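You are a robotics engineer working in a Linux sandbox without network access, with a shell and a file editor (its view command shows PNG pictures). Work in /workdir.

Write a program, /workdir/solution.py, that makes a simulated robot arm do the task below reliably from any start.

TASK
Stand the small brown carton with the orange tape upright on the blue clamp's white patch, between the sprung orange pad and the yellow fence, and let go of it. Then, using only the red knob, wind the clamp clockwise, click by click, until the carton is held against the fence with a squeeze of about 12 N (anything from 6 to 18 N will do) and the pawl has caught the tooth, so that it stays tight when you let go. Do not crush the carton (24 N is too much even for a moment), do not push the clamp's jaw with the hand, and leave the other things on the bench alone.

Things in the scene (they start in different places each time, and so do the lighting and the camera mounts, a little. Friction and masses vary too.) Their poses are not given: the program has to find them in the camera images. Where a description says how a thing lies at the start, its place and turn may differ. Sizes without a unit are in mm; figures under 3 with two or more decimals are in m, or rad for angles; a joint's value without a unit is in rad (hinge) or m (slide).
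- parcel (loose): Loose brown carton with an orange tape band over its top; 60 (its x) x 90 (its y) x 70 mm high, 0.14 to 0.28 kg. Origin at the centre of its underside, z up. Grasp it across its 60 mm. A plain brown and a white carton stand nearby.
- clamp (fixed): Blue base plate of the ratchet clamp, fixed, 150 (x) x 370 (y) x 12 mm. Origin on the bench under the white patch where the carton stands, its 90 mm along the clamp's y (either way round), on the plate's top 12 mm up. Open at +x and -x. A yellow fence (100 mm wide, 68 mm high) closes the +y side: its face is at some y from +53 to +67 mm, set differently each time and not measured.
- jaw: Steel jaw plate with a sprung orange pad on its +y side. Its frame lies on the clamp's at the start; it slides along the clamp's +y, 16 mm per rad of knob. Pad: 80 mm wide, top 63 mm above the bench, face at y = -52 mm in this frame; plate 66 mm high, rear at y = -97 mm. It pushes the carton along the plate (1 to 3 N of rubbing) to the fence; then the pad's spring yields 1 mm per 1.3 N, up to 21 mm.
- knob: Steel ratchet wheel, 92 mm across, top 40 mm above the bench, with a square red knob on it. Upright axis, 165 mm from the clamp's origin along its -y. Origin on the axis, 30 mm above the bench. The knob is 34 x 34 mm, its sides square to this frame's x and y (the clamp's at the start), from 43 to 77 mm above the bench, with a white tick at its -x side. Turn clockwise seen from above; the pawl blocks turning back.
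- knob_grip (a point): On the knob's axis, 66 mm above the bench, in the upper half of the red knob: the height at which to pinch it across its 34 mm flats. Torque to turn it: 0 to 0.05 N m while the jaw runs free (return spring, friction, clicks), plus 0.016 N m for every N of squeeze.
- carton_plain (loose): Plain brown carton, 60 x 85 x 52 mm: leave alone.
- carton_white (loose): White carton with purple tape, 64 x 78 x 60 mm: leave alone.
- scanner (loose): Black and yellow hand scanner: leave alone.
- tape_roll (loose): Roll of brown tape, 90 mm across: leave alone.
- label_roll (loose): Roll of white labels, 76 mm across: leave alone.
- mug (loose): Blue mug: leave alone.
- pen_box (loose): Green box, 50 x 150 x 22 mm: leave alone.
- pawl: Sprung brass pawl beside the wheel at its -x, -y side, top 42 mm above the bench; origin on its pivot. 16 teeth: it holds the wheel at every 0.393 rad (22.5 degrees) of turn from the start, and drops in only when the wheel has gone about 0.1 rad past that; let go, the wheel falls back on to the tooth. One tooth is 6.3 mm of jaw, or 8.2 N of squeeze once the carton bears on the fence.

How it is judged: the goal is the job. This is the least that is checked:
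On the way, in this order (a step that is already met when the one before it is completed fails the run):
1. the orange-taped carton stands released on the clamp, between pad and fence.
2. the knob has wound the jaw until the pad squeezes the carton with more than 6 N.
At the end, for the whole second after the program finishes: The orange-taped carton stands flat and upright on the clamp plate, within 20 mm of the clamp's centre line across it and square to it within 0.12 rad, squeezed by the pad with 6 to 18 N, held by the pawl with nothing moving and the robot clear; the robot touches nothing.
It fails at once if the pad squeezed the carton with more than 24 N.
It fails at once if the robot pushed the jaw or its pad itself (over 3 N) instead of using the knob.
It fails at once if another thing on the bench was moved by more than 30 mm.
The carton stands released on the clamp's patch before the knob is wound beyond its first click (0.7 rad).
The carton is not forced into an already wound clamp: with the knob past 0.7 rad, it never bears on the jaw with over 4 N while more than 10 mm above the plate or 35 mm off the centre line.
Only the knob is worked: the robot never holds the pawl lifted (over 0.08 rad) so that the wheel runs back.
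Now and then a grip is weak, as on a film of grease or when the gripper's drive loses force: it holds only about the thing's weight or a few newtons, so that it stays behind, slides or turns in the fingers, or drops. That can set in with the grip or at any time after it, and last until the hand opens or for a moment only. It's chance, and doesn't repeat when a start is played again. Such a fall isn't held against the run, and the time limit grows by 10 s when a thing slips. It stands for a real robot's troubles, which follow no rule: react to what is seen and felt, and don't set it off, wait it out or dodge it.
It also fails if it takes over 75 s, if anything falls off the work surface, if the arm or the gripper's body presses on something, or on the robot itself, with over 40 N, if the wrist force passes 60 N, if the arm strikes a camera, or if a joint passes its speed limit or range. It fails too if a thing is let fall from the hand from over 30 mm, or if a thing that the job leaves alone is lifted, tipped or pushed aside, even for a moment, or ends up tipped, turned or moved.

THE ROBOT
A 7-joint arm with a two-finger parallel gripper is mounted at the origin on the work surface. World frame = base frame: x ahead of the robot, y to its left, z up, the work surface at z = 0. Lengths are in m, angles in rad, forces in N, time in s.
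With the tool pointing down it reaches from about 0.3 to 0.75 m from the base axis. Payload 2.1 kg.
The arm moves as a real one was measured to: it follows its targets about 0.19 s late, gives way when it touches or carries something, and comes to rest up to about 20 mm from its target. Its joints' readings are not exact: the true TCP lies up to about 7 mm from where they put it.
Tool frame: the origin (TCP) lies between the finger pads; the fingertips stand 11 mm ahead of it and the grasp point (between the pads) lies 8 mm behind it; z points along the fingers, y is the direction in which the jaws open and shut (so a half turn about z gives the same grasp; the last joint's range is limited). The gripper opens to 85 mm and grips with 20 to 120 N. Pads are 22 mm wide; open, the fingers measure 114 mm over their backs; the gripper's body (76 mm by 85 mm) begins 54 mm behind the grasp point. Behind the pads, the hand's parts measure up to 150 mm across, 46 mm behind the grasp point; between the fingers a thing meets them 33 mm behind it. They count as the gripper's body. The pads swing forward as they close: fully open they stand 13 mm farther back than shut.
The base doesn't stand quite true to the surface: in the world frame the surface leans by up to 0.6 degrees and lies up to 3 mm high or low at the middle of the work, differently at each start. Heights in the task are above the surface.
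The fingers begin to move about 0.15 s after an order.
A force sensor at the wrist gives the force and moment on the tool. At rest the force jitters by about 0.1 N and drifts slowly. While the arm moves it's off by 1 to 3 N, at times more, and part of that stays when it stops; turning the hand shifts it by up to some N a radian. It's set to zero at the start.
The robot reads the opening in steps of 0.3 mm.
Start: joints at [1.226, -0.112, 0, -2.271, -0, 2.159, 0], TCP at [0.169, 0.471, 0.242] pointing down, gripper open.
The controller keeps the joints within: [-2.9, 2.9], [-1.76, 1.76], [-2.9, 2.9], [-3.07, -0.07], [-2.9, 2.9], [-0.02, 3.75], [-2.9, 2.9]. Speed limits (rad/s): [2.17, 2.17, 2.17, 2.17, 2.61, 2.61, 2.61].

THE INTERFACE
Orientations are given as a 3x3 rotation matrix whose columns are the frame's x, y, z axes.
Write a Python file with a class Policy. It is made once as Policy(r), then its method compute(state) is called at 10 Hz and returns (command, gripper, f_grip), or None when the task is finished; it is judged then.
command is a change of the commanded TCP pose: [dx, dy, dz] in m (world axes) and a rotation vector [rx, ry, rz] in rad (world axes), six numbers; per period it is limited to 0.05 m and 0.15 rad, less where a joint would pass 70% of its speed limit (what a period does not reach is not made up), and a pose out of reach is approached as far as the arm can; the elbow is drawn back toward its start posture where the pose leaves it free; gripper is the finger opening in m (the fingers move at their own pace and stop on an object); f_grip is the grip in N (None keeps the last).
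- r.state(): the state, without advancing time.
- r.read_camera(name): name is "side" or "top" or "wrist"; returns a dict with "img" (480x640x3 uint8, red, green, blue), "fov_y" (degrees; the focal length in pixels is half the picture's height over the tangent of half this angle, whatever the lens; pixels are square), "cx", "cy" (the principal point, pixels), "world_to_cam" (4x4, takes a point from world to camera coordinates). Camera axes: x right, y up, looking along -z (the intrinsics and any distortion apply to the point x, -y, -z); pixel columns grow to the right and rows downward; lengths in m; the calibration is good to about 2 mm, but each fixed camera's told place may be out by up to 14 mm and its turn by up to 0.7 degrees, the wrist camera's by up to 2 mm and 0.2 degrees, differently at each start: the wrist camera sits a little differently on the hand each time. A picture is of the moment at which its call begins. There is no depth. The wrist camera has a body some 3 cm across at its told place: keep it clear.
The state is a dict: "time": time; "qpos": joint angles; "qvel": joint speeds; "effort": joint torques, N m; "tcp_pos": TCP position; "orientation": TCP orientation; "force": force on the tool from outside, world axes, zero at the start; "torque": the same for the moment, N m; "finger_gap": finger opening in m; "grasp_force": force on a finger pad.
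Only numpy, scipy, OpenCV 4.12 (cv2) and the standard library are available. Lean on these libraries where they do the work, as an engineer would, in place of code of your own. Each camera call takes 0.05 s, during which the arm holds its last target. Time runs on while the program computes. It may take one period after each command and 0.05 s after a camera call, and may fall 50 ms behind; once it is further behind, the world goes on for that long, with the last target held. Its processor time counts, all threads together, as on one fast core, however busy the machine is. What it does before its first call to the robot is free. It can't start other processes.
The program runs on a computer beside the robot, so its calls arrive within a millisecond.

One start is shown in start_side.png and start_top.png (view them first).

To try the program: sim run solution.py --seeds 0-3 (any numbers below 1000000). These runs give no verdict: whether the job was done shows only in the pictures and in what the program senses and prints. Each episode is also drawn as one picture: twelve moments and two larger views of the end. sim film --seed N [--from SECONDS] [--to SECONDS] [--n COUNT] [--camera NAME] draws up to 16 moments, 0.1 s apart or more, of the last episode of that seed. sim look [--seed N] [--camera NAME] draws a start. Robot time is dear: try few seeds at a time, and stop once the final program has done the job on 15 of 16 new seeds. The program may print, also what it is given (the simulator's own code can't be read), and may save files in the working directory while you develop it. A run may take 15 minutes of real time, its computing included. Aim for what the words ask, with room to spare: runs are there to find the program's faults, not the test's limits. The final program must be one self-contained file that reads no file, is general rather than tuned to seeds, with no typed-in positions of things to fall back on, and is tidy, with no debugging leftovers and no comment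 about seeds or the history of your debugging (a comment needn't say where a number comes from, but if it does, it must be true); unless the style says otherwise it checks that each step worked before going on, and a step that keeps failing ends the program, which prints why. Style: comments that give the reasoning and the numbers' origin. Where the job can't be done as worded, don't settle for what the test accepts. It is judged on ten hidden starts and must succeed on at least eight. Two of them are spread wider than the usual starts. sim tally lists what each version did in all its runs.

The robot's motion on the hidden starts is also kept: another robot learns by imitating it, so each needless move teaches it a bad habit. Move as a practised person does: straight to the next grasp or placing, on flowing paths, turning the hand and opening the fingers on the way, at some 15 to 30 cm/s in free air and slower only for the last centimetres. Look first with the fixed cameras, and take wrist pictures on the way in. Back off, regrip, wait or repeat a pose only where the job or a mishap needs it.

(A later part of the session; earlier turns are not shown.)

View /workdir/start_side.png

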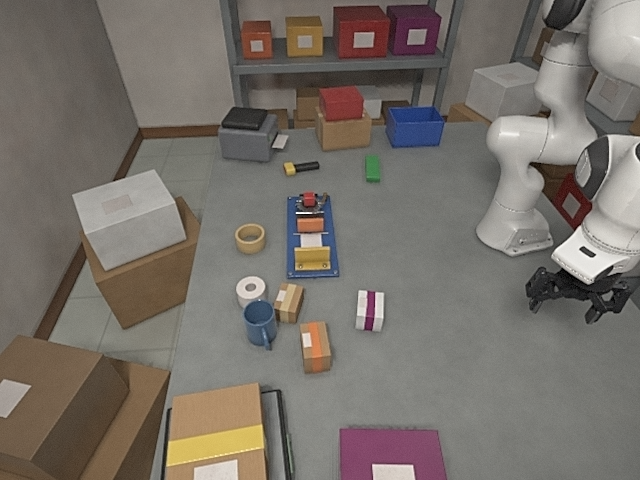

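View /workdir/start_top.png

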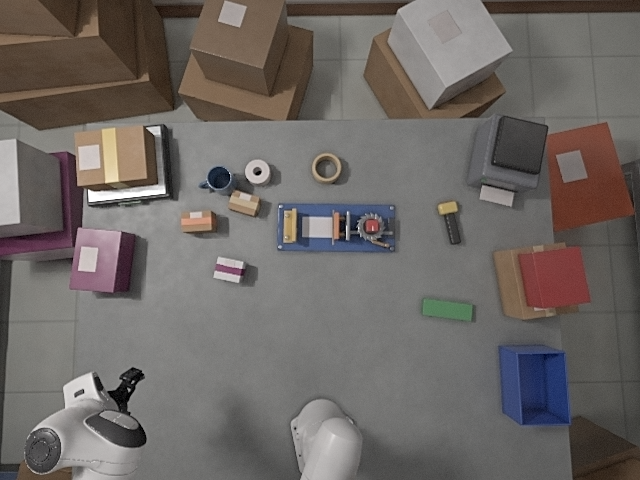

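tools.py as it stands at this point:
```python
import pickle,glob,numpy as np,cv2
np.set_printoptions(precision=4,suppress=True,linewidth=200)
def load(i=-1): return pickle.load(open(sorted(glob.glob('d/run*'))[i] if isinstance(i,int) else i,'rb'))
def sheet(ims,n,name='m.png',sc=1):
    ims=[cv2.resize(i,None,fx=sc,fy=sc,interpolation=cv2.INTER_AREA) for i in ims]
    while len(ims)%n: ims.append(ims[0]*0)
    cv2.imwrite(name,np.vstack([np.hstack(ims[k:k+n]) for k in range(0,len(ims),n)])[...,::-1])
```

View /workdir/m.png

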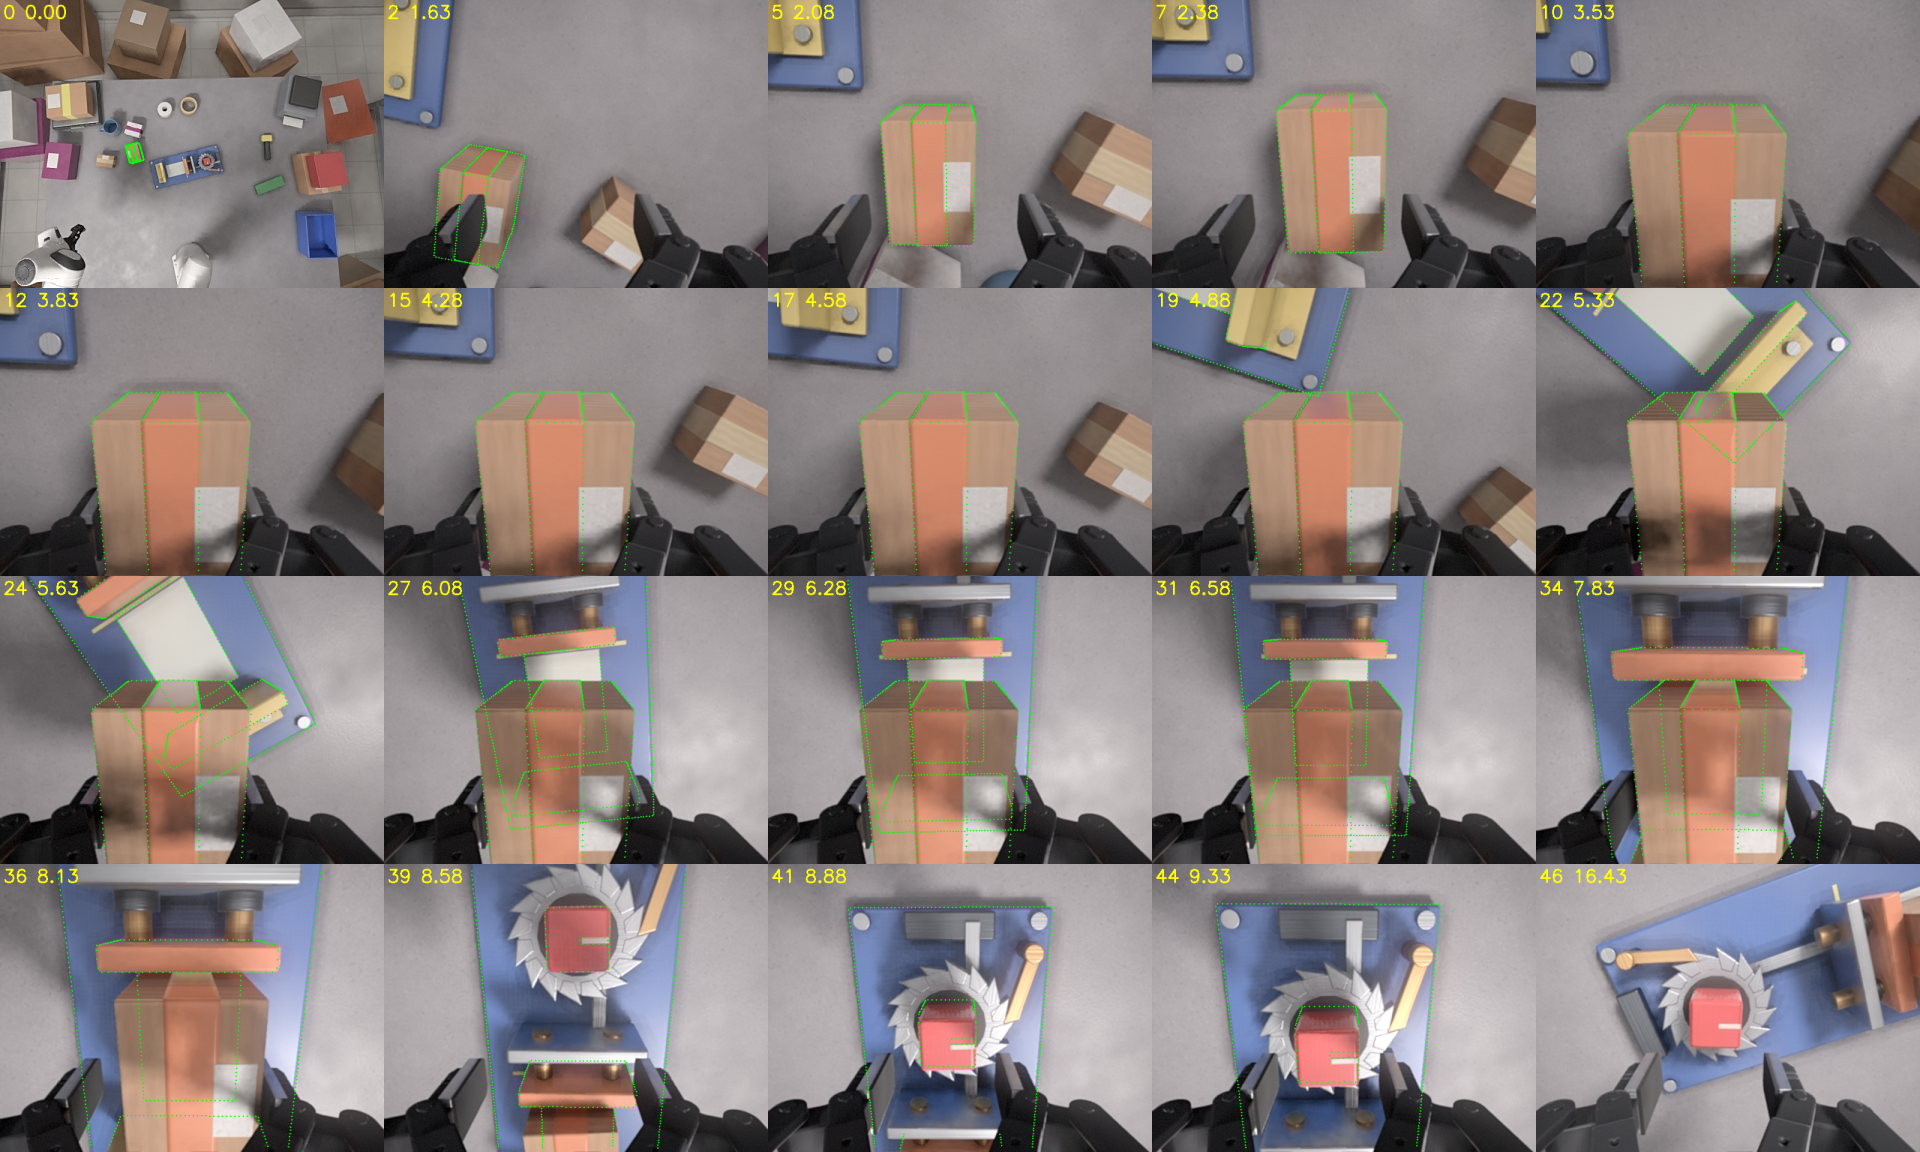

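```bash
cd /workdir; cat > idn.py <<'E'
from tools import *
from scipy.spatial.transform import Rotation as Ro
from scipy.optimize import least_squares
DH=[(0,.333,0),(0,0,-1),(0,.316,1),(.0825,0,1),(-.0825,.384,-1),(0,0,1),(.088,0,1)]
def fk(q):
    T=np.eye(4);F=[]
    for (a,d,al),t in zip(DH,q):
        ca,sa=(1,0) if al==0 else (0,al);c,s=np.cos(t),np.sin(t)
        T=T@np.array([[c,-s,0,a],[s*ca,c*ca,-sa,-d*sa],[s*sa,c*sa,ca,d*ca],[0,0,0,1]]);F.append(T)
    return F
def tool(s):
    T=np.eye(4);T[:3,:3]=s['orientation'];T[:3,3]=s['tcp_pos'];return T
def jac(q,E):
    F=fk(q);T=F[-1]@E
    return T,np.array([np.r_[np.cross(f[:3,2],T[:3,3]-f[:3,3]),f[:3,2]] for f in F]).T
def data(k):
    S=load(k)['steps'];E=np.linalg.inv(fk(S[0][0]['qpos'])[-1])@tool(S[0][0])
    C=tool(S[0][0]);q=S[0][0]['qpos'].copy();q0=q.copy();Q=[]
    for s in S[:-1]:
        C[:3,3]+=s[1][0][:3];C[:3,:3]=Ro.from_rotvec(s[1][0][3:]).as_matrix()@C[:3,:3]
        for i in range(6):
            T,J=jac(q,E);Ji=np.linalg.pinv(J);q=q+Ji@np.r_[C[:3,3]-T[:3,3],Ro.from_matrix(C[:3,:3]@T[:3,:3].T).as_rotvec()]
            if i==0: q=q+NS*(np.eye(7)-Ji@J)@(q0-q)
        Q.append(q)
    return np.array([s[0]['time'] for s in S]),np.array([s[0]['qpos'] for s in S]),np.array(Q),np.array([s[0]['qvel'] for s in S]),E,S
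NS=.1
if __name__=='__main__':
  t,q,Q,v,E,S=data(0);print(E); print(np.linalg.inv(fk(q[60])[-1])@tool(S[60][0]))
  for i in range(1,125,2): print('%.2f'%t[i],q[i].round(2),((Q[i-1]-q[i]-.19*v[i])*1000).round().astype(int),(v[i]*100).round().astype(int))
  S=load(1)['steps']
  for s in S[70:130:3]: print(s[0]['time'],s[0]['force'].round(1),s[0]['torque'].round(2),s[3]['pose'][3:])
E
python3 idn.py
```

```text
[[ 1.      0.      0.      0.    ]
 [-0.      1.     -0.     -0.    ]
 [-0.      0.      1.      0.2694]
 [ 0.      0.      0.      1.    ]]
[[ 1.      0.      0.      0.    ]
 [-0.      1.     -0.     -0.    ]
 [-0.      0.      1.      0.2694]
 [ 0.      0.      0.      1.    ]]
0.25 [ 1.23 -0.11  0.   -2.27  0.    2.16  0.  ] [-3  0 -3 -2  0  2  1] [0 0 0 0 0 0 0]
0.45 [ 1.23 -0.11 -0.01 -2.27 -0.    2.16 -0.  ] [-27   0  -3 -10  -4  16  11] [ -1   0 -10  -2   0   0   0]
0.70 [ 1.2  -0.11 -0.04 -2.28 -0.    2.16  0.  ] [-18   6  -4  -6  -9  20  26] [-17   2 -16  -6   0   8   0]
0.90 [ 1.15 -0.1  -0.08 -2.3  -0.    2.19  0.  ] [ -4  14  -1   6 -10  13  36] [-30   9 -26  -4   0  14   3]
1.15 [ 1.08 -0.06 -0.14 -2.3  -0.    2.22  0.01] [  3  30 -14  32  -1   0  29] [-27  14 -21   0   0  16  10]
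1.35 [ 1.02 -0.02 -0.19 -2.29 -0.    2.26  0.03] [ 24  46 -19  56  24 -12  22] [-35  27 -25  15   0  14   9]
1.60 [ 0.93  0.06 -0.23 -2.23  0.01  2.28  0.05] [ 35  44 -38  53  25 -11  17] [-27  33 -13  28  12   5  10]
1.80 [ 0.88  0.13 -0.26 -2.16  0.04  2.28  0.06] [ 57  36 -50  44  30 -12  12] [-31  40 -10  38  15   0   7]
2.05 [ 0.81  0.22 -0.27 -2.08  0.07  2.28  0.08] [ 70  22 -69  33  39 -20   2] [-19  27   0  27   8   0   9]
2.25 [ 0.78  0.26 -0.27 -2.03  0.08  2.28  0.09] [ 75   8 -67  18  43 -21  -3] [-10  15   0  16   1   0   5]
2.45 [ 0.77  0.27 -0.26 -2.02  0.08  2.28  0.1 ] [ 82  19 -88  26  45 -21  -7] [-7  2  8  3  0  0  3]
2.65 [ 0.75  0.28 -0.24 -2.02  0.08  2.28  0.11] [  94   21 -104   27   44  -21   -9] [-7  0  9  1  0  0  2]
2.85 [ 0.74  0.28 -0.23 -2.02  0.08  2.28  0.11] [ 109   21 -117   27   43  -21   -8] [-8  0  8  0  0  0  1]
3.10 [ 0.72  0.28 -0.21 -2.01  0.08  2.28  0.11] [ 120   24 -128   25   44  -16  -10] [-5  0  5  0  0  0  0]
3.30 [ 0.71  0.28 -0.2  -2.01  0.08  2.28  0.11] [ 131   36 -139   16   54   13  -17] [-7  4  7  0  0  0  0]
3.55 [ 0.69  0.3  -0.18 -2.01  0.08  2.3   0.11] [ 139   24 -146    6   68    9  -26] [-6 13  6  0  0 13  0]
3.75 [ 0.68  0.33 -0.17 -2.01  0.08  2.33  0.11] [ 147    8 -155    1   78    0  -33] [-6 17  7  0  0 16  0]
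4.00 [ 0.67  0.36 -0.15 -2.01  0.08  2.36  0.11] [ 154    3 -162    0   79   -3  -34] [-4  6  5  0  0  5  0]
4.20 [ 0.66  0.37 -0.14 -2.01  0.08  2.36  0.11] [ 162   11 -169    0   78    3  -35] [-4  0  4  0  0  0  0]
4.40 [ 0.65  0.37 -0.13 -2.01  0.08  2.36  0.11] [ 169   10 -177    0   77    2  -36] [-4  0  4  0  0  0  0]
4.60 [ 0.64  0.37 -0.12 -2.01  0.08  2.36  0.11] [ 176   10 -184    0   82    2  -39] [-4  0  4  0 -2  0  1]
4.85 [ 0.63  0.37 -0.12 -2.01  0.07  2.36  0.12] [ 180    4 -189   -7   83    3  -57] [-3  0  3  0 -2  0  0]
5.05 [ 0.62  0.37 -0.1  -2.02  0.06  2.36  0.11] [ 184  -39 -199  -53   91   11 -141] [ -9  -1   8  -3 -10   1 -21]
5.30 [ 0.59  0.34 -0.08 -2.05  0.04  2.37 -0.02] [ 201  -58 -211  -66   67   14 -114] [-16 -19  10 -23  -7   4 -84]
5.50 [ 0.55  0.29 -0.06 -2.11  0.03  2.38 -0.24] [ 227  -56 -230  -61   37   19  -74] [ -23  -38   12  -42   -5    3 -133]
5.75 [ 0.5   0.19 -0.04 -2.22  0.02  2.38 -0.55] [ 246  -50 -249  -53    2   23  -51] [ -16  -38    6  -40   -2    1 -133]
5.95 [ 0.47  0.11 -0.03 -2.3   0.02  2.38 -0.84] [ 272  -48 -271  -42  -37   21    6] [ -14  -42    0  -43    0    0 -147]
6.20 [ 0.44  0.01 -0.03 -2.4   0.02  2.38 -1.13] [ 303  -39 -310  -30  -67   14   27] [  -7  -31    0  -29   -1    0 -100]
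6.40 [ 0.43 -0.04 -0.03 -2.45  0.02  2.38 -1.31] [ 334  -27 -340  -13  -83   10   68] [ -4 -23  -2 -21  -1   0 -65]
6.60 [ 0.42 -0.07 -0.04 -2.48  0.02  2.38 -1.38] [ 356  -26 -365  -13  -86   10   47] [ -1  -8   0  -7  -1   0 -14]
6.80 [ 0.42 -0.08 -0.04 -2.48  0.01  2.38 -1.39] [ 375  -36 -385  -19  -90   10   39] [ 0  0  0  0  0  0 -2]
7.00 [ 0.42 -0.08 -0.04 -2.48  0.01  2.38 -1.39] [ 391  -37 -402  -20  -94   10   40] [0 0 0 0 0 0 0]
7.20 [ 0.42 -0.08 -0.04 -2.48  0.01  2.38 -1.39] [ 404  -38 -415  -20  -96    9   42] [0 0 0 0 0 0 0]
7.45 [ 0.42 -0.08 -0.04 -2.48  0.01  2.38 -1.4 ] [ 412  -45 -440  -24 -104   10   32] [-4  0  0  0  0  0 -4]
7.70 [ 0.4  -0.08 -0.05 -2.49  0.01  2.38 -1.43] [ 435  -51 -452  -25 -113   10   48] [-13  -2 -10  -3  -2   0 -20]
7.90 [ 0.37 -0.09 -0.07 -2.49  0.01  2.38 -1.48] [ 452  -52 -462  -22 -119   10   62] [-16  -3 -15  -3  -3   0 -28]
8.15 [ 0.33 -0.09 -0.1  -2.5   0.    2.38 -1.54] [ 480  -52 -471  -21 -126   10   81] [-11  -1  -7  -1   0   0 -16]
8.35 [ 0.32 -0.09 -0.11 -2.5   0.    2.38 -1.56] [ 480  -54 -489  -21 -128   10   69] [ 0  0  0  0  0  0 -1]
8.55 [ 0.32 -0.09 -0.11 -2.5   0.    2.38 -1.56] [ 486  -55 -496  -21 -130    9   69] [0 0 0 0 0 0 0]
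8.75 [ 0.32 -0.09 -0.11 -2.5   0.    2.38 -1.56] [ 493  -55 -502  -22 -132   10   71] [-1  0  0  0  0  0  0]
8.95 [ 0.31 -0.09 -0.11 -2.5   0.    2.38 -1.56] [ 506  -56 -515  -21 -133    9   73] [-3  0  3  0  0  0  0]
9.20 [ 0.31 -0.09 -0.1  -2.5   0.    2.38 -1.56] [ 518  -37 -528  -24 -122   32   64] [-2  0  2 -2  0  0  0]
9.45 [ 0.3  -0.09 -0.09 -2.52  0.    2.41 -1.56] [ 530    2 -540   -3  -88   34   41] [ -2   2   2 -10   0  13   0]
9.65 [ 0.3  -0.07 -0.09 -2.54  0.    2.45 -1.56] [ 533    8 -540    2  -45   25   11] [-2 16  2 -8  0 24 -1]
9.90 [ 0.29 -0.03 -0.08 -2.55  0.    2.5  -1.57] [ 524  -15 -530   -4  -22   14   -5] [-1 16  2 -1  0 13  0]
10.10 [ 0.29 -0.01 -0.08 -2.55  0.    2.52 -1.57] [ 512   -7 -518   -5  -22   20   -5] [-2  3  2  0  0  2  0]
10.30 [ 0.29 -0.01 -0.08 -2.55  0.    2.52 -1.57] [ 503   -3 -509   -5  -21   23   -6] [-2  0  2  0  0  0  0]
10.50 [ 0.28 -0.01 -0.07 -2.55  0.    2.52 -1.57] [ 496   -3 -502   -5  -21   23   -6] [-2  0  2  0  0  0  0]
10.70 [ 0.28 -0.01 -0.07 -2.55  0.    2.52 -1.57] [ 490   -3 -496   -5  -21   23   -6] [-2  0  2  0  0  0  0]
10.95 [ 0.27 -0.01 -0.07 -2.55  0.    2.52 -1.57] [ 478   -4 -502   -4  -22   21  -21] [-4  0  0  0  0  0 -5]
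11.20 [ 0.24 -0.01 -0.07 -2.55  0.    2.52 -1.61] [ 498   -2 -520    4  -21   14  -21] [-17   0  -5   0   0   0 -21]
11.40 [ 0.21 -0.01 -0.09 -2.55  0.    2.52 -1.66] [ 497    9 -513   21   -9    4  -24] [-22   0 -17   2   0   0 -38]
11.65 [ 0.14 -0.01 -0.14 -2.53  0.    2.52 -1.77] [ 512   28 -503   28   16  -10  -25] [-23   2 -15   7   0   0 -35]
11.85 [ 0.1   0.   -0.16 -2.51  0.    2.52 -1.84] [ 502   31 -501   31   43  -22  -45] [-21   8 -11  12   0   0 -33]
12.10 [ 0.05  0.03 -0.18 -2.48  0.    2.52 -1.9 ] [ 505   20 -490   20   54  -26  -42] [-13   8  -3   9   0  -1 -15]
12.30 [ 0.04  0.04 -0.18 -2.47  0.    2.52 -1.92] [ 480   19 -479   22   52  -25  -53] [-1  3  0  2  0  0 -1]
12.50 [ 0.04  0.04 -0.18 -2.47  0.    2.52 -1.92] [ 472   22 -473   25   50  -25  -54] [-3  0  3  0  0  0  0]
12.70 [ 0.03  0.04 -0.17 -2.47  0.    2.52 -1.92] [ 475   21 -477   25   49  -26  -53] [-5  0  5  0  0  0  0]
12.90 [ 0.02  0.04 -0.16 -2.47  0.    2.52 -1.92] [ 478   21 -479   25   48  -25  -53] [-5  0  5  0  0  0  0]
13.15 [ 0.01  0.04 -0.15 -2.47  0.    2.52 -1.92] [ 481   21 -481   25   47  -26  -34] [-4  0  4  0  0  0  0]
13.35 [ 0.    0.04 -0.14 -2.47  0.    2.52 -1.92] [ 489   21 -484   25   47  -26   16] [-5  0  3  0  0  0  1]
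13.55 [-0.01  0.04 -0.14 -2.47  0.    2.52 -1.88] [ 495   21 -489   26   47  -26    7] [-4  0  3  0  0  0 31]
9.3333 [0.3 0.5 0.4] [-0.   -0.03  0.  ] [ 0.2483  0.0193 -0.0046]
9.6833 [ 0.8  0.2 -0.2] [-0.03 -0.05 -0.01] [ 0.2479  0.0113 -0.0089]
9.9833 [-13.6   2.9  17.2] [0.55 2.51 0.27] [ 0.2461  0.0101 -0.0079]
10.2833 [-6.3  1.2  6.1] [-0.04  1.69  0.07] [ 0.2446  0.0082 -0.0038]
10.5833 [-6.6  2.6  6.4] [0.14 1.81 0.09] [ 0.2336  0.0079 -0.0018]
10.8833 [-9.1  1.7  7.1] [0.1  2.19 0.11] [ 0.1152  0.0079 -0.0017]
11.1833 [-9.8  1.5  7.3] [0.06 2.07 0.13] [-0.0719  0.0081 -0.0014]
11.4833 [-10.    2.8   6.1] [0.24 1.87 0.16] [-0.3049  0.0077  0.0019]
11.7833 [-10.1   2.9   5.8] [0.1  1.72 0.14] [-0.5683  0.0078  0.0027]
12.0833 [-10.8   3.    4.6] [0.04 1.64 0.16] [-0.8477  0.0081  0.0021]
12.3833 [-11.3   3.1   5.5] [0.1  1.66 0.14] [-1.1255  0.0084  0.0013]
12.6833 [-11.3   3.    4.9] [0.02 1.59 0.21] [-1.3797  0.0088  0.0002]
12.9833 [-10.4   2.5   4. ] [0.17 1.48 0.28] [-1.5952  0.0088 -0.0006]
13.2833 [-10.3   4.4   4. ] [0.38 1.49 0.31] [-1.7591  0.0088 -0.0006]
13.5833 [-11.1   4.4   3.2] [0.62 1.35 0.34] [-1.8577  0.0087 -0.0007]
13.8833 [-11.3   2.8   4. ] [0.14 1.58 0.36] [-1.8888  0.0086 -0.0006]
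14.1833 [-11.9   2.7   6.3] [-0.25  1.92  0.37] [-1.8932  0.008   0.0024]
14.4833 [-12.3   2.1   5.5] [-0.26  1.86  0.32] [-1.8778  0.0087  0.0005]
14.7833 [-11.5   1.5   5.7] [-0.27  1.85  0.29] [-1.777   0.009   0.0006]
15.0833 [-11.5   1.5   5.9] [-0.33  1.84  0.27] [-1.7147  0.009   0.0008]
```

```bash
cd /workdir; cat > idn2.py <<'E'
from idn import *
def cmds(S,k,E):
    C=tool(S[0][0]);q=S[0][0]['qpos'].copy();Q=[]
    for s in S[:-1]:
        C[:3,3]+=s[1][0][:3];C[:3,:3]=Ro.from_rotvec(s[1][0][3:]).as_matrix()@C[:3,:3]
        for i in range(3):
            T,J=jac(q,E);Ji=np.linalg.pinv(J);q=q+Ji@np.r_[C[:3,3]-T[:3,3],Ro.from_matrix(C[:3,:3]@T[:3,:3].T).as_rotvec()]
            if i==0:
                g=np.zeros(7);g[2]=-q[2];q=q+k*(np.eye(7)-Ji@J)@g
        Q.append(q)
    return np.array(Q)
E=np.eye(4);E[2,3]=.2694
if __name__=='__main__':
 S=load(0)['steps'];t=np.array([s[0]['time'] for s in S]);q=np.array([s[0]['qpos'] for s in S]);v=np.array([s[0]['qvel'] for s in S])
 best=min((np.std((cmds(S,k,E)-q[1:]-.19*v[1:])[:,2]),k) for k in (.03,.04,.05,.06,.07,.08,.1));print(best)
 Q=cmds(S,best[1],E)
 for i in range(1,140,2): print('%.2f'%t[i],((Q[i-1]-q[i])*1000).round().astype(int),((Q[i-1]-q[i]-.19*v[i])*1000).round().astype(int),(v[i]*100).round().astype(int))
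E
python3 idn2.py
```

```text
(np.float64(0.009926746550802544), 0.07)
0.25 [-4  0 -3 -2  0  2  1] [-3  0 -3 -2  0  2  1] [0 0 0 0 0 0 0]
0.45 [-31   0 -20 -15  -3  16  10] [-28   0  -2 -10  -4  16  10] [ -1   0 -10  -2   0   0   0]
0.70 [-55  10 -29 -17  -8  35  25] [-23   7   2  -6  -8  20  25] [-17   2 -16  -6   0   8   0]
0.90 [-73  31 -36  -2  -9  40  40] [-17  14  12   6  -9  13  35] [-30   9 -26  -4   0  14   3]
1.15 [-72  57 -29  32  -1  31  49] [-21  30  11  32  -1   0  29] [-27  14 -21   0   0  16  10]
1.35 [-83  97 -27  84  20  14  42] [-15  45  21  56  20 -12  25] [-35  27 -25  15   0  14   9]
1.60 [-70 105  -8 106  36  -2  44] [-19  42  18  53  13 -10  25] [-27  33 -13  28  12   5  10]
1.80 [-71 108   2 116  35 -11  41] [-11  31  21  44   7 -11  28] [-31  40 -10  38  15   0   7]
2.05 [-46  66  16  83  21 -17  40] [-10  15  16  32   6 -17  23] [-19  27   0  27   8   0   9]
2.25 [-36  29  30  46   8 -18  31] [-17   0  30  17   6 -18  23] [-10  15   0  16   1   0   5]
2.45 [-35  13  38  30   2 -18  28] [-22  10  22  25   2 -18  22] [-7  2  8  3  0  0  3]
2.65 [-35  12  35  28  -3 -18  26] [-22  11  18  26  -3 -18  22] [-7  0  9  1  0  0  2]
2.85 [-33  11  32  27  -8 -17  27] [-18  11  17  26  -9 -17  26] [-8  0  8  0  0  0  1]
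3.10 [-27  13  27  24 -12 -12  29] [-17  13  17  24 -12 -13  28] [-5  0  5  0  0  0  0]
3.30 [-28  31  28  15 -11  17  27] [-15  24  15  15 -11  17  26] [-7  4  7  0  0  0  0]
3.55 [-25  37  26   5  -9  39  25] [-13  12  13   5  -9  15  25] [-6 13  6  0  0 13  0]
3.75 [-23  28  23  -1  -8  37  24] [-10  -5  10  -1  -8   6  25] [-6 17  7  0  0 16  0]
4.00 [-18   0  18  -2 -11  14  27] [-10 -10   9  -2 -12   4  26] [-4  6  5  0  0  5  0]
4.20 [-17  -3  17  -2 -15  10  28] [ -9  -3   8  -2 -16   9  27] [-4  0  4  0  0  0  0]
4.40 [-16  -4  16  -2 -19   9  30] [ -8  -4   7  -2 -19   9  29] [-4  0  4  0  0  0  0]
4.60 [-14  -4  14  -2 -21   9  30] [ -7  -4   6  -2 -18   8  28] [-4  0  4  0 -2  0  1]
4.85 [-15 -10  14  -9 -22  10  11] [ -9 -10   8  -9 -18  10  11] [-3  0  3  0 -2  0  0]
5.05 [ -33  -53   23  -60  -24   19 -116] [-16 -52   7 -55  -4  16 -76] [ -9  -1   8  -3 -10   1 -21]
5.30 [ -44 -102   26 -111  -25   24 -220] [-14 -67   7 -66 -13  17 -60] [-16 -19  10 -23  -7   4 -84]
5.50 [ -49 -133   25 -140  -27   26 -289] [ -5 -61   3 -61 -17  20 -36] [ -23  -38   12  -42   -5    3 -133]
5.75 [ -35 -125   13 -130  -26   25 -286] [ -5 -52   2 -53 -22  23 -34] [ -16  -38    6  -40   -2    1 -133]
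5.95 [ -28 -127    2 -124  -29   21 -279] [ -1 -47   1 -42 -29  21   0] [ -14  -42    0  -43    0    0 -147]
6.20 [  -9  -93  -10  -86  -32   15 -190] [  4 -34 -10 -30 -29  15  -1] [  -7  -31    0  -29   -1    0 -100]
6.40 [ -1 -62 -14 -54 -32  12 -95] [  6 -19 -11 -13 -29  12  28] [ -4 -23  -2 -21  -1   0 -65]
6.60 [  0 -32  -9 -26 -29  12 -22] [  2 -17  -9 -13 -28  11   4] [ -1  -8   0  -7  -1   0 -14]
6.80 [ -3 -26  -6 -21 -28  12 -11] [ -3 -26  -5 -20 -28  12  -7] [ 0  0  0  0  0  0 -2]
7.00 [ -6 -26  -3 -20 -27  12  -9] [ -6 -26  -3 -20 -28  12  -8] [0 0 0 0 0 0 0]
7.20 [ -8 -26   0 -20 -27  12  -9] [ -8 -26   0 -20 -27  11  -9] [0 0 0 0 0 0 0]
7.45 [-22 -32 -12 -26 -29  12 -32] [-14 -32 -12 -25 -28  13 -24] [-4  0  0  0  0  0 -4]
7.70 [-29 -38 -27 -31 -31  14 -53] [ -6 -34  -8 -26 -28  14 -15] [-13  -2 -10  -3  -2   0 -20]
7.90 [-36 -36 -29 -29 -31  15 -61] [ -5 -31  -1 -23 -26  14  -7] [-16  -3 -15  -3  -3   0 -28]
8.15 [-16 -31  -5 -24 -28  15 -23] [  5 -29   8 -23 -27  15   8] [-11  -1  -7  -1   0   0 -16]
8.35 [-12 -30   6 -23 -26  15  -9] [-11 -30   6 -23 -26  15  -6] [ 0  0  0  0  0  0 -1]
8.55 [-19 -30  13 -23 -25  15  -9] [-19 -30  13 -23 -25  15  -8] [0 0 0 0 0 0 0]
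8.75 [-25 -30  19 -23 -24  15  -9] [-24 -30  19 -23 -24  15  -8] [-1  0  0  0  0  0  0]
8.95 [-27 -30  22 -23 -23  15  -9] [-22 -30  17 -23 -23  15  -8] [-3  0  3  0  0  0  0]
9.20 [-26 -14  22 -29 -21  37 -10] [-22 -14  17 -25 -21  37 -10] [-2  0  2 -2  0  0  0]
9.45 [-25  22  21 -22 -17  62 -12] [-22  18  18  -4 -17  37 -11] [ -2   2   2 -10   0  13   0]
9.65 [-26  44  22 -14 -12  71 -14] [-22  15  18   1 -12  25 -13] [-2 16  2 -8  0 24 -1]
9.90 [-26  17  21  -5 -10  39 -14] [-23 -13  18  -4 -10  14 -13] [-1 16  2 -1  0 13  0]
10.10 [-27   0  22  -5 -10  24 -14] [-23  -5  18  -5 -10  20 -14] [-2  3  2  0  0  2  0]
10.30 [-27  -1  22  -5 -10  23 -14] [-23  -1  18  -5 -10  23 -14] [-2  0  2  0  0  0  0]
10.50 [-26  -1  22  -5 -10  23 -14] [-23  -1  18  -5 -10  23 -14] [-2  0  2  0  0  0  0]
10.70 [-26  -1  22  -5 -10  23 -14] [-23  -1  18  -5 -10  23 -14] [-2  0  2  0  0  0  0]
10.95 [-39  -2   9  -4 -10  20 -38] [-32  -2   9  -4 -10  21 -29] [-4  0  0  0  0  0 -5]
11.20 [-45  -1 -17   4 -11  14 -68] [-13   0  -8   4 -11  14 -28] [-17   0  -5   0   0   0 -21]
11.40 [-59   9 -30  25  -9   3 -97] [-18   9   2  21  -9   4 -24] [-22   0 -17   2   0   0 -38]
11.65 [-48  27 -15  42  -4 -10 -78] [ -5  23  12  28  -3 -10 -11] [-23   2 -15   7   0   0 -35]
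11.85 [-51  37  -9  55   2 -22 -78] [-12  21  11  31   3 -22 -16] [-21   8 -11  12   0   0 -33]
12.10 [-28  23  10  38   5 -27 -37] [ -3   7  15  20   5 -26  -7] [-13   8  -3   9   0  -1 -15]
12.30 [-26  12  22  27   4 -25 -21] [-24   7  22  22   4 -25 -19] [-1  3  0  2  0  0 -1]
12.50 [-35  10  31  25   3 -25 -20] [-30  10  26  25   3 -25 -20] [-3  0  3  0  0  0  0]
12.70 [-37  10  32  25   2 -25 -20] [-27  10  23  25   2 -25 -20] [-5  0  5  0  0  0  0]
12.90 [-36  10  32  25   2 -25 -19] [-26  10  22  25   2 -25 -19] [-5  0  5  0  0  0  0]
13.15 [-33  10  29  25   1 -25  -1] [-26  10  23  25   1 -25   0] [-4  0  4  0  0  0  0]
13.35 [-31  10  29  25   0 -25  52] [-22  10  24  25   1 -25  50] [-5  0  3  0  0  0  1]
13.55 [-27  10  29  25   0 -26 100] [-21  11  24  26   0 -26  42] [-4  0  3  0  0  0 31]
13.75 [-26  11  28  26  -1 -26 128] [-22  10  22  26  -1 -27  38] [-2  0  3  0  0  0 48]
13.95 [-25  11  26  26  -1 -27 151] [-22  11  22  26  -1 -27  37] [-2  0  2  0  0  0 60]
14.15 [-24  11  25  27  -1 -28 170] [-21  11  22  27  -1 -28  36] [-2  0  2  0  0  0 70]
14.35 [-23  11  24  27  -1 -29 185] [-21  12  21  27  -1 -29  35] [-1  0  1  0  0  0 79]
14.55 [-22  12  23  28   0 -30 195] [-20  12  21  28   0 -30  34] [-1  0  1  0  0  0 85]
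14.75 [-22  12  22  28   0 -31 203] [-20  12  20  28   0 -31  32] [-1  0  1  0  0  0 90]
14.95 [-21  12  21  29   1 -32 206] [-20  13  20  29   1 -32  30] [-1  0  1  0  0  0 92]
15.15 [-21  13  21  29   2 -33 205] [-20  13  19  28   2 -33  28] [-1  0  1  0  0  0 93]
```

```bash
cd /workdir; cat > idn3.py <<'E'
from idn2 import *
DT=.01
def step(q,v,u,P):
    tau,m,f,b=P
    drive=u-q-b
    # implicit viscous step with Coulomb friction
    free=(m*v/DT+drive); v=np.sign(free)*np.maximum(abs(free)-f,0)/(m/DT+tau)
    return q+v*DT,v
def unpack(x): return x[0],x[1],(x[2:9],x[9:16]**2,x[16:23],x[23:30])
runs=[(load(0)['steps'],99),(load(1)['steps'],3.4)]
cache={}
def res(x,show=False):
    d,k,P=unpack(x);out=[]
    for n,(S,tm) in enumerate(runs):
        S=[s for s in S if s[0]['time']<tm];t=np.array([s[0]['time'] for s in S])
        if (n,k) not in cache: cache[n,k]=cmds(S,k,E)
        Q=np.vstack([S[0][0]['qpos']+P[3],cache[n,k]]);tu=t[1:]-.1+d
        tt=np.arange(0,t[-1]+.02,DT)
        U=Q[0]+np.clip((tt[:,None]-tu)/.1,0,1)@np.diff(Q,axis=0)
        q=S[0][0]['qpos'].copy();v=q*0;H=[]
        for u in U: H.append(q);q,v=step(q,v,u,P)
        H=np.array(H)[np.round(t/DT).astype(int)]
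        if n not in cache: cache[n]=(np.array([s[0]['qpos'] for s in S]),np.array([jac(s[0]['qpos'],E)[1] for s in S]))
        qm,J=cache[n];e=np.einsum('nij,nj->ni',J,H-qm)*[1000,1000,1000,150,150,150]
        if show: print(e.std(0),abs(e).max(0))
        out.append(np.c_[e,(H-qm)*40].ravel())
    return np.r_[np.concatenate(out),P[3]*100]
if __name__=='__main__':
    x=np.r_[.01,.07,[.19]*7,[.05]*7,[.015]*7,[0]*7]
    r=least_squares(res,x,diff_step=None,x_scale=np.r_[.01,.01,[.02]*7,[.02]*7,[.005]*14],max_nfev=25)
    print(unpack(r.x));res(r.x,True);np.save('arm.npy',r.x)
E
time OPENBLAS_NUM_THREADS=1 python3 idn3.py
```

```text
(np.float64(0.06339045207539198), np.float64(0.07396429051445226), (array([0.0881, 0.1909, 0.0949, 0.1983, 0.1782, 0.244 , 0.126 ]), array([0.0087, 0.0094, 0.0073, 0.007 , 0.    , 0.    , 0.0017]), array([0.0203, 0.0051, 0.0059, 0.0039, 0.0164, 0.0046, 0.019 ]), array([ 0.0002, -0.0052,  0.0125,  0.0064, -0.0099, -0.0065,  0.0074])))
[1.8675 1.2663 1.1286 0.6081 1.7683 0.6341] [5.0907 3.3647 3.9428 1.7021 2.747  1.4287]
[1.2819 0.7585 2.0906 1.0652 0.6933 0.9245] [2.615  1.5457 4.5676 1.8493 2.1624 1.4581]

real	0m31.645s
user	0m31.061s
sys	0m0.300s
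```

```bash
cd /workdir; cat > idn4.py <<'E'
from idn2 import *
DT=.02
KQ=np.array([40,30,50,25,35,25,10.]);DQ=np.array([4,6,5,5,3,2,1.])
def mats(q,x):
    Ef=np.eye(4);Ef[2,3]=x[8]
    J=jac(q,Ef)[1]
    K=np.diag(KQ)+J.T@(np.repeat([750*x[2],15*x[3]],3)[:,None]*J)
    D=np.diag(DQ)*x[4]+J.T@(np.repeat([37*x[5],2*x[6]],3)[:,None]*J)
    M=x[7]*(np.diag([.5,.8,.4,.4,.1,.1,.08])+4*J[:3].T@J[:3])
    return K,D,M
def step(q,v,u,KDM,f,b):
    K,D,M=KDM;A=M/DT+D+K*DT/2;r=M@v/DT+K@(u-q)+b;w=v
    for i in range(3): w=np.linalg.solve(A+np.diag(f/np.sqrt(w*w+.004**2)),r)
    return q+w*DT,w
runs=[(load(0)['steps'],99),(load(1)['steps'],3.4)]
cache={}
def res(x,show=False):
    d,k=x[:2];out=[]
    for n,(S,tm) in enumerate(runs):
        S=[s for s in S if s[0]['time']<tm];t=np.array([s[0]['time'] for s in S])
        if (n,k) not in cache: cache[n,k]=cmds(S,k,E)
        if n not in cache: cache[n]=(np.array([s[0]['qpos'] for s in S]),np.array([jac(s[0]['qpos'],E)[1] for s in S]))
        qm,J=cache[n]
        key=(n,*x[2:9])
        if key not in cache: cache[key]=[mats(q,x) for q in qm]
        Q=np.vstack([S[0][0]['qpos'],cache[n,k]]);tu=t[1:]-.1+d
        tt=np.arange(0,t[-1]+.04,DT)
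        U=Q[0]+np.clip((tt[:,None]-tu)/.05,0,1)@np.diff(Q,axis=0)
        q=S[0][0]['qpos'].copy();v=q*0;H=[]
        for u,i in zip(U,np.minimum(np.searchsorted(t,tt),len(t)-1)): H.append(q);q,v=step(q,v,u,cache[key][i],abs(x[9:16]),x[16:23])
        H=np.array([np.interp(t,tt,h) for h in np.array(H).T]).T
        e=np.einsum('nij,nj->ni',J,H-qm)*[1000,1000,1000,150,150,150]
        if show: print(e.std(0),abs(e).max(0))
        out.append(np.c_[e,(H-qm)*40].ravel())
    return np.r_[np.concatenate(out),x[16:23]*3]
if __name__=='__main__':
    x=np.r_[.05,.074,1,1,1,1,1,1,.107,[.5]*7,[0]*7]
    r=least_squares(res,x,x_scale=np.r_[.01,.01,[.2]*6,.05,[.2]*14],max_nfev=25)
    print(r.x[:9],r.x[9:16],r.x[16:]);res(r.x,True);np.save('arm.npy',r.x)
E
time OPENBLAS_NUM_THREADS=1 python3 idn4.py
```

```text
[0.0763 0.0827 0.5783 0.9467 1.0966 1.2132 1.0032 1.0474 0.1326] [1.3967 1.2637 0.9506 1.1935 1.0048 0.6106 0.5889] [ 0.3523  1.0097 -0.3959 -0.865   0.3809 -0.0286 -0.078 ]
[0.7078 0.5239 0.6152 0.3388 0.7789 0.378 ] [2.07   1.5773 1.7417 0.9934 1.5262 0.9952]
[0.4321 0.6778 0.7437 0.2657 0.1394 0.343 ] [1.1478 1.6892 1.5655 0.6365 0.356  0.8465]

real	0m25.453s
user	0m24.965s
sys	0m0.268s
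```

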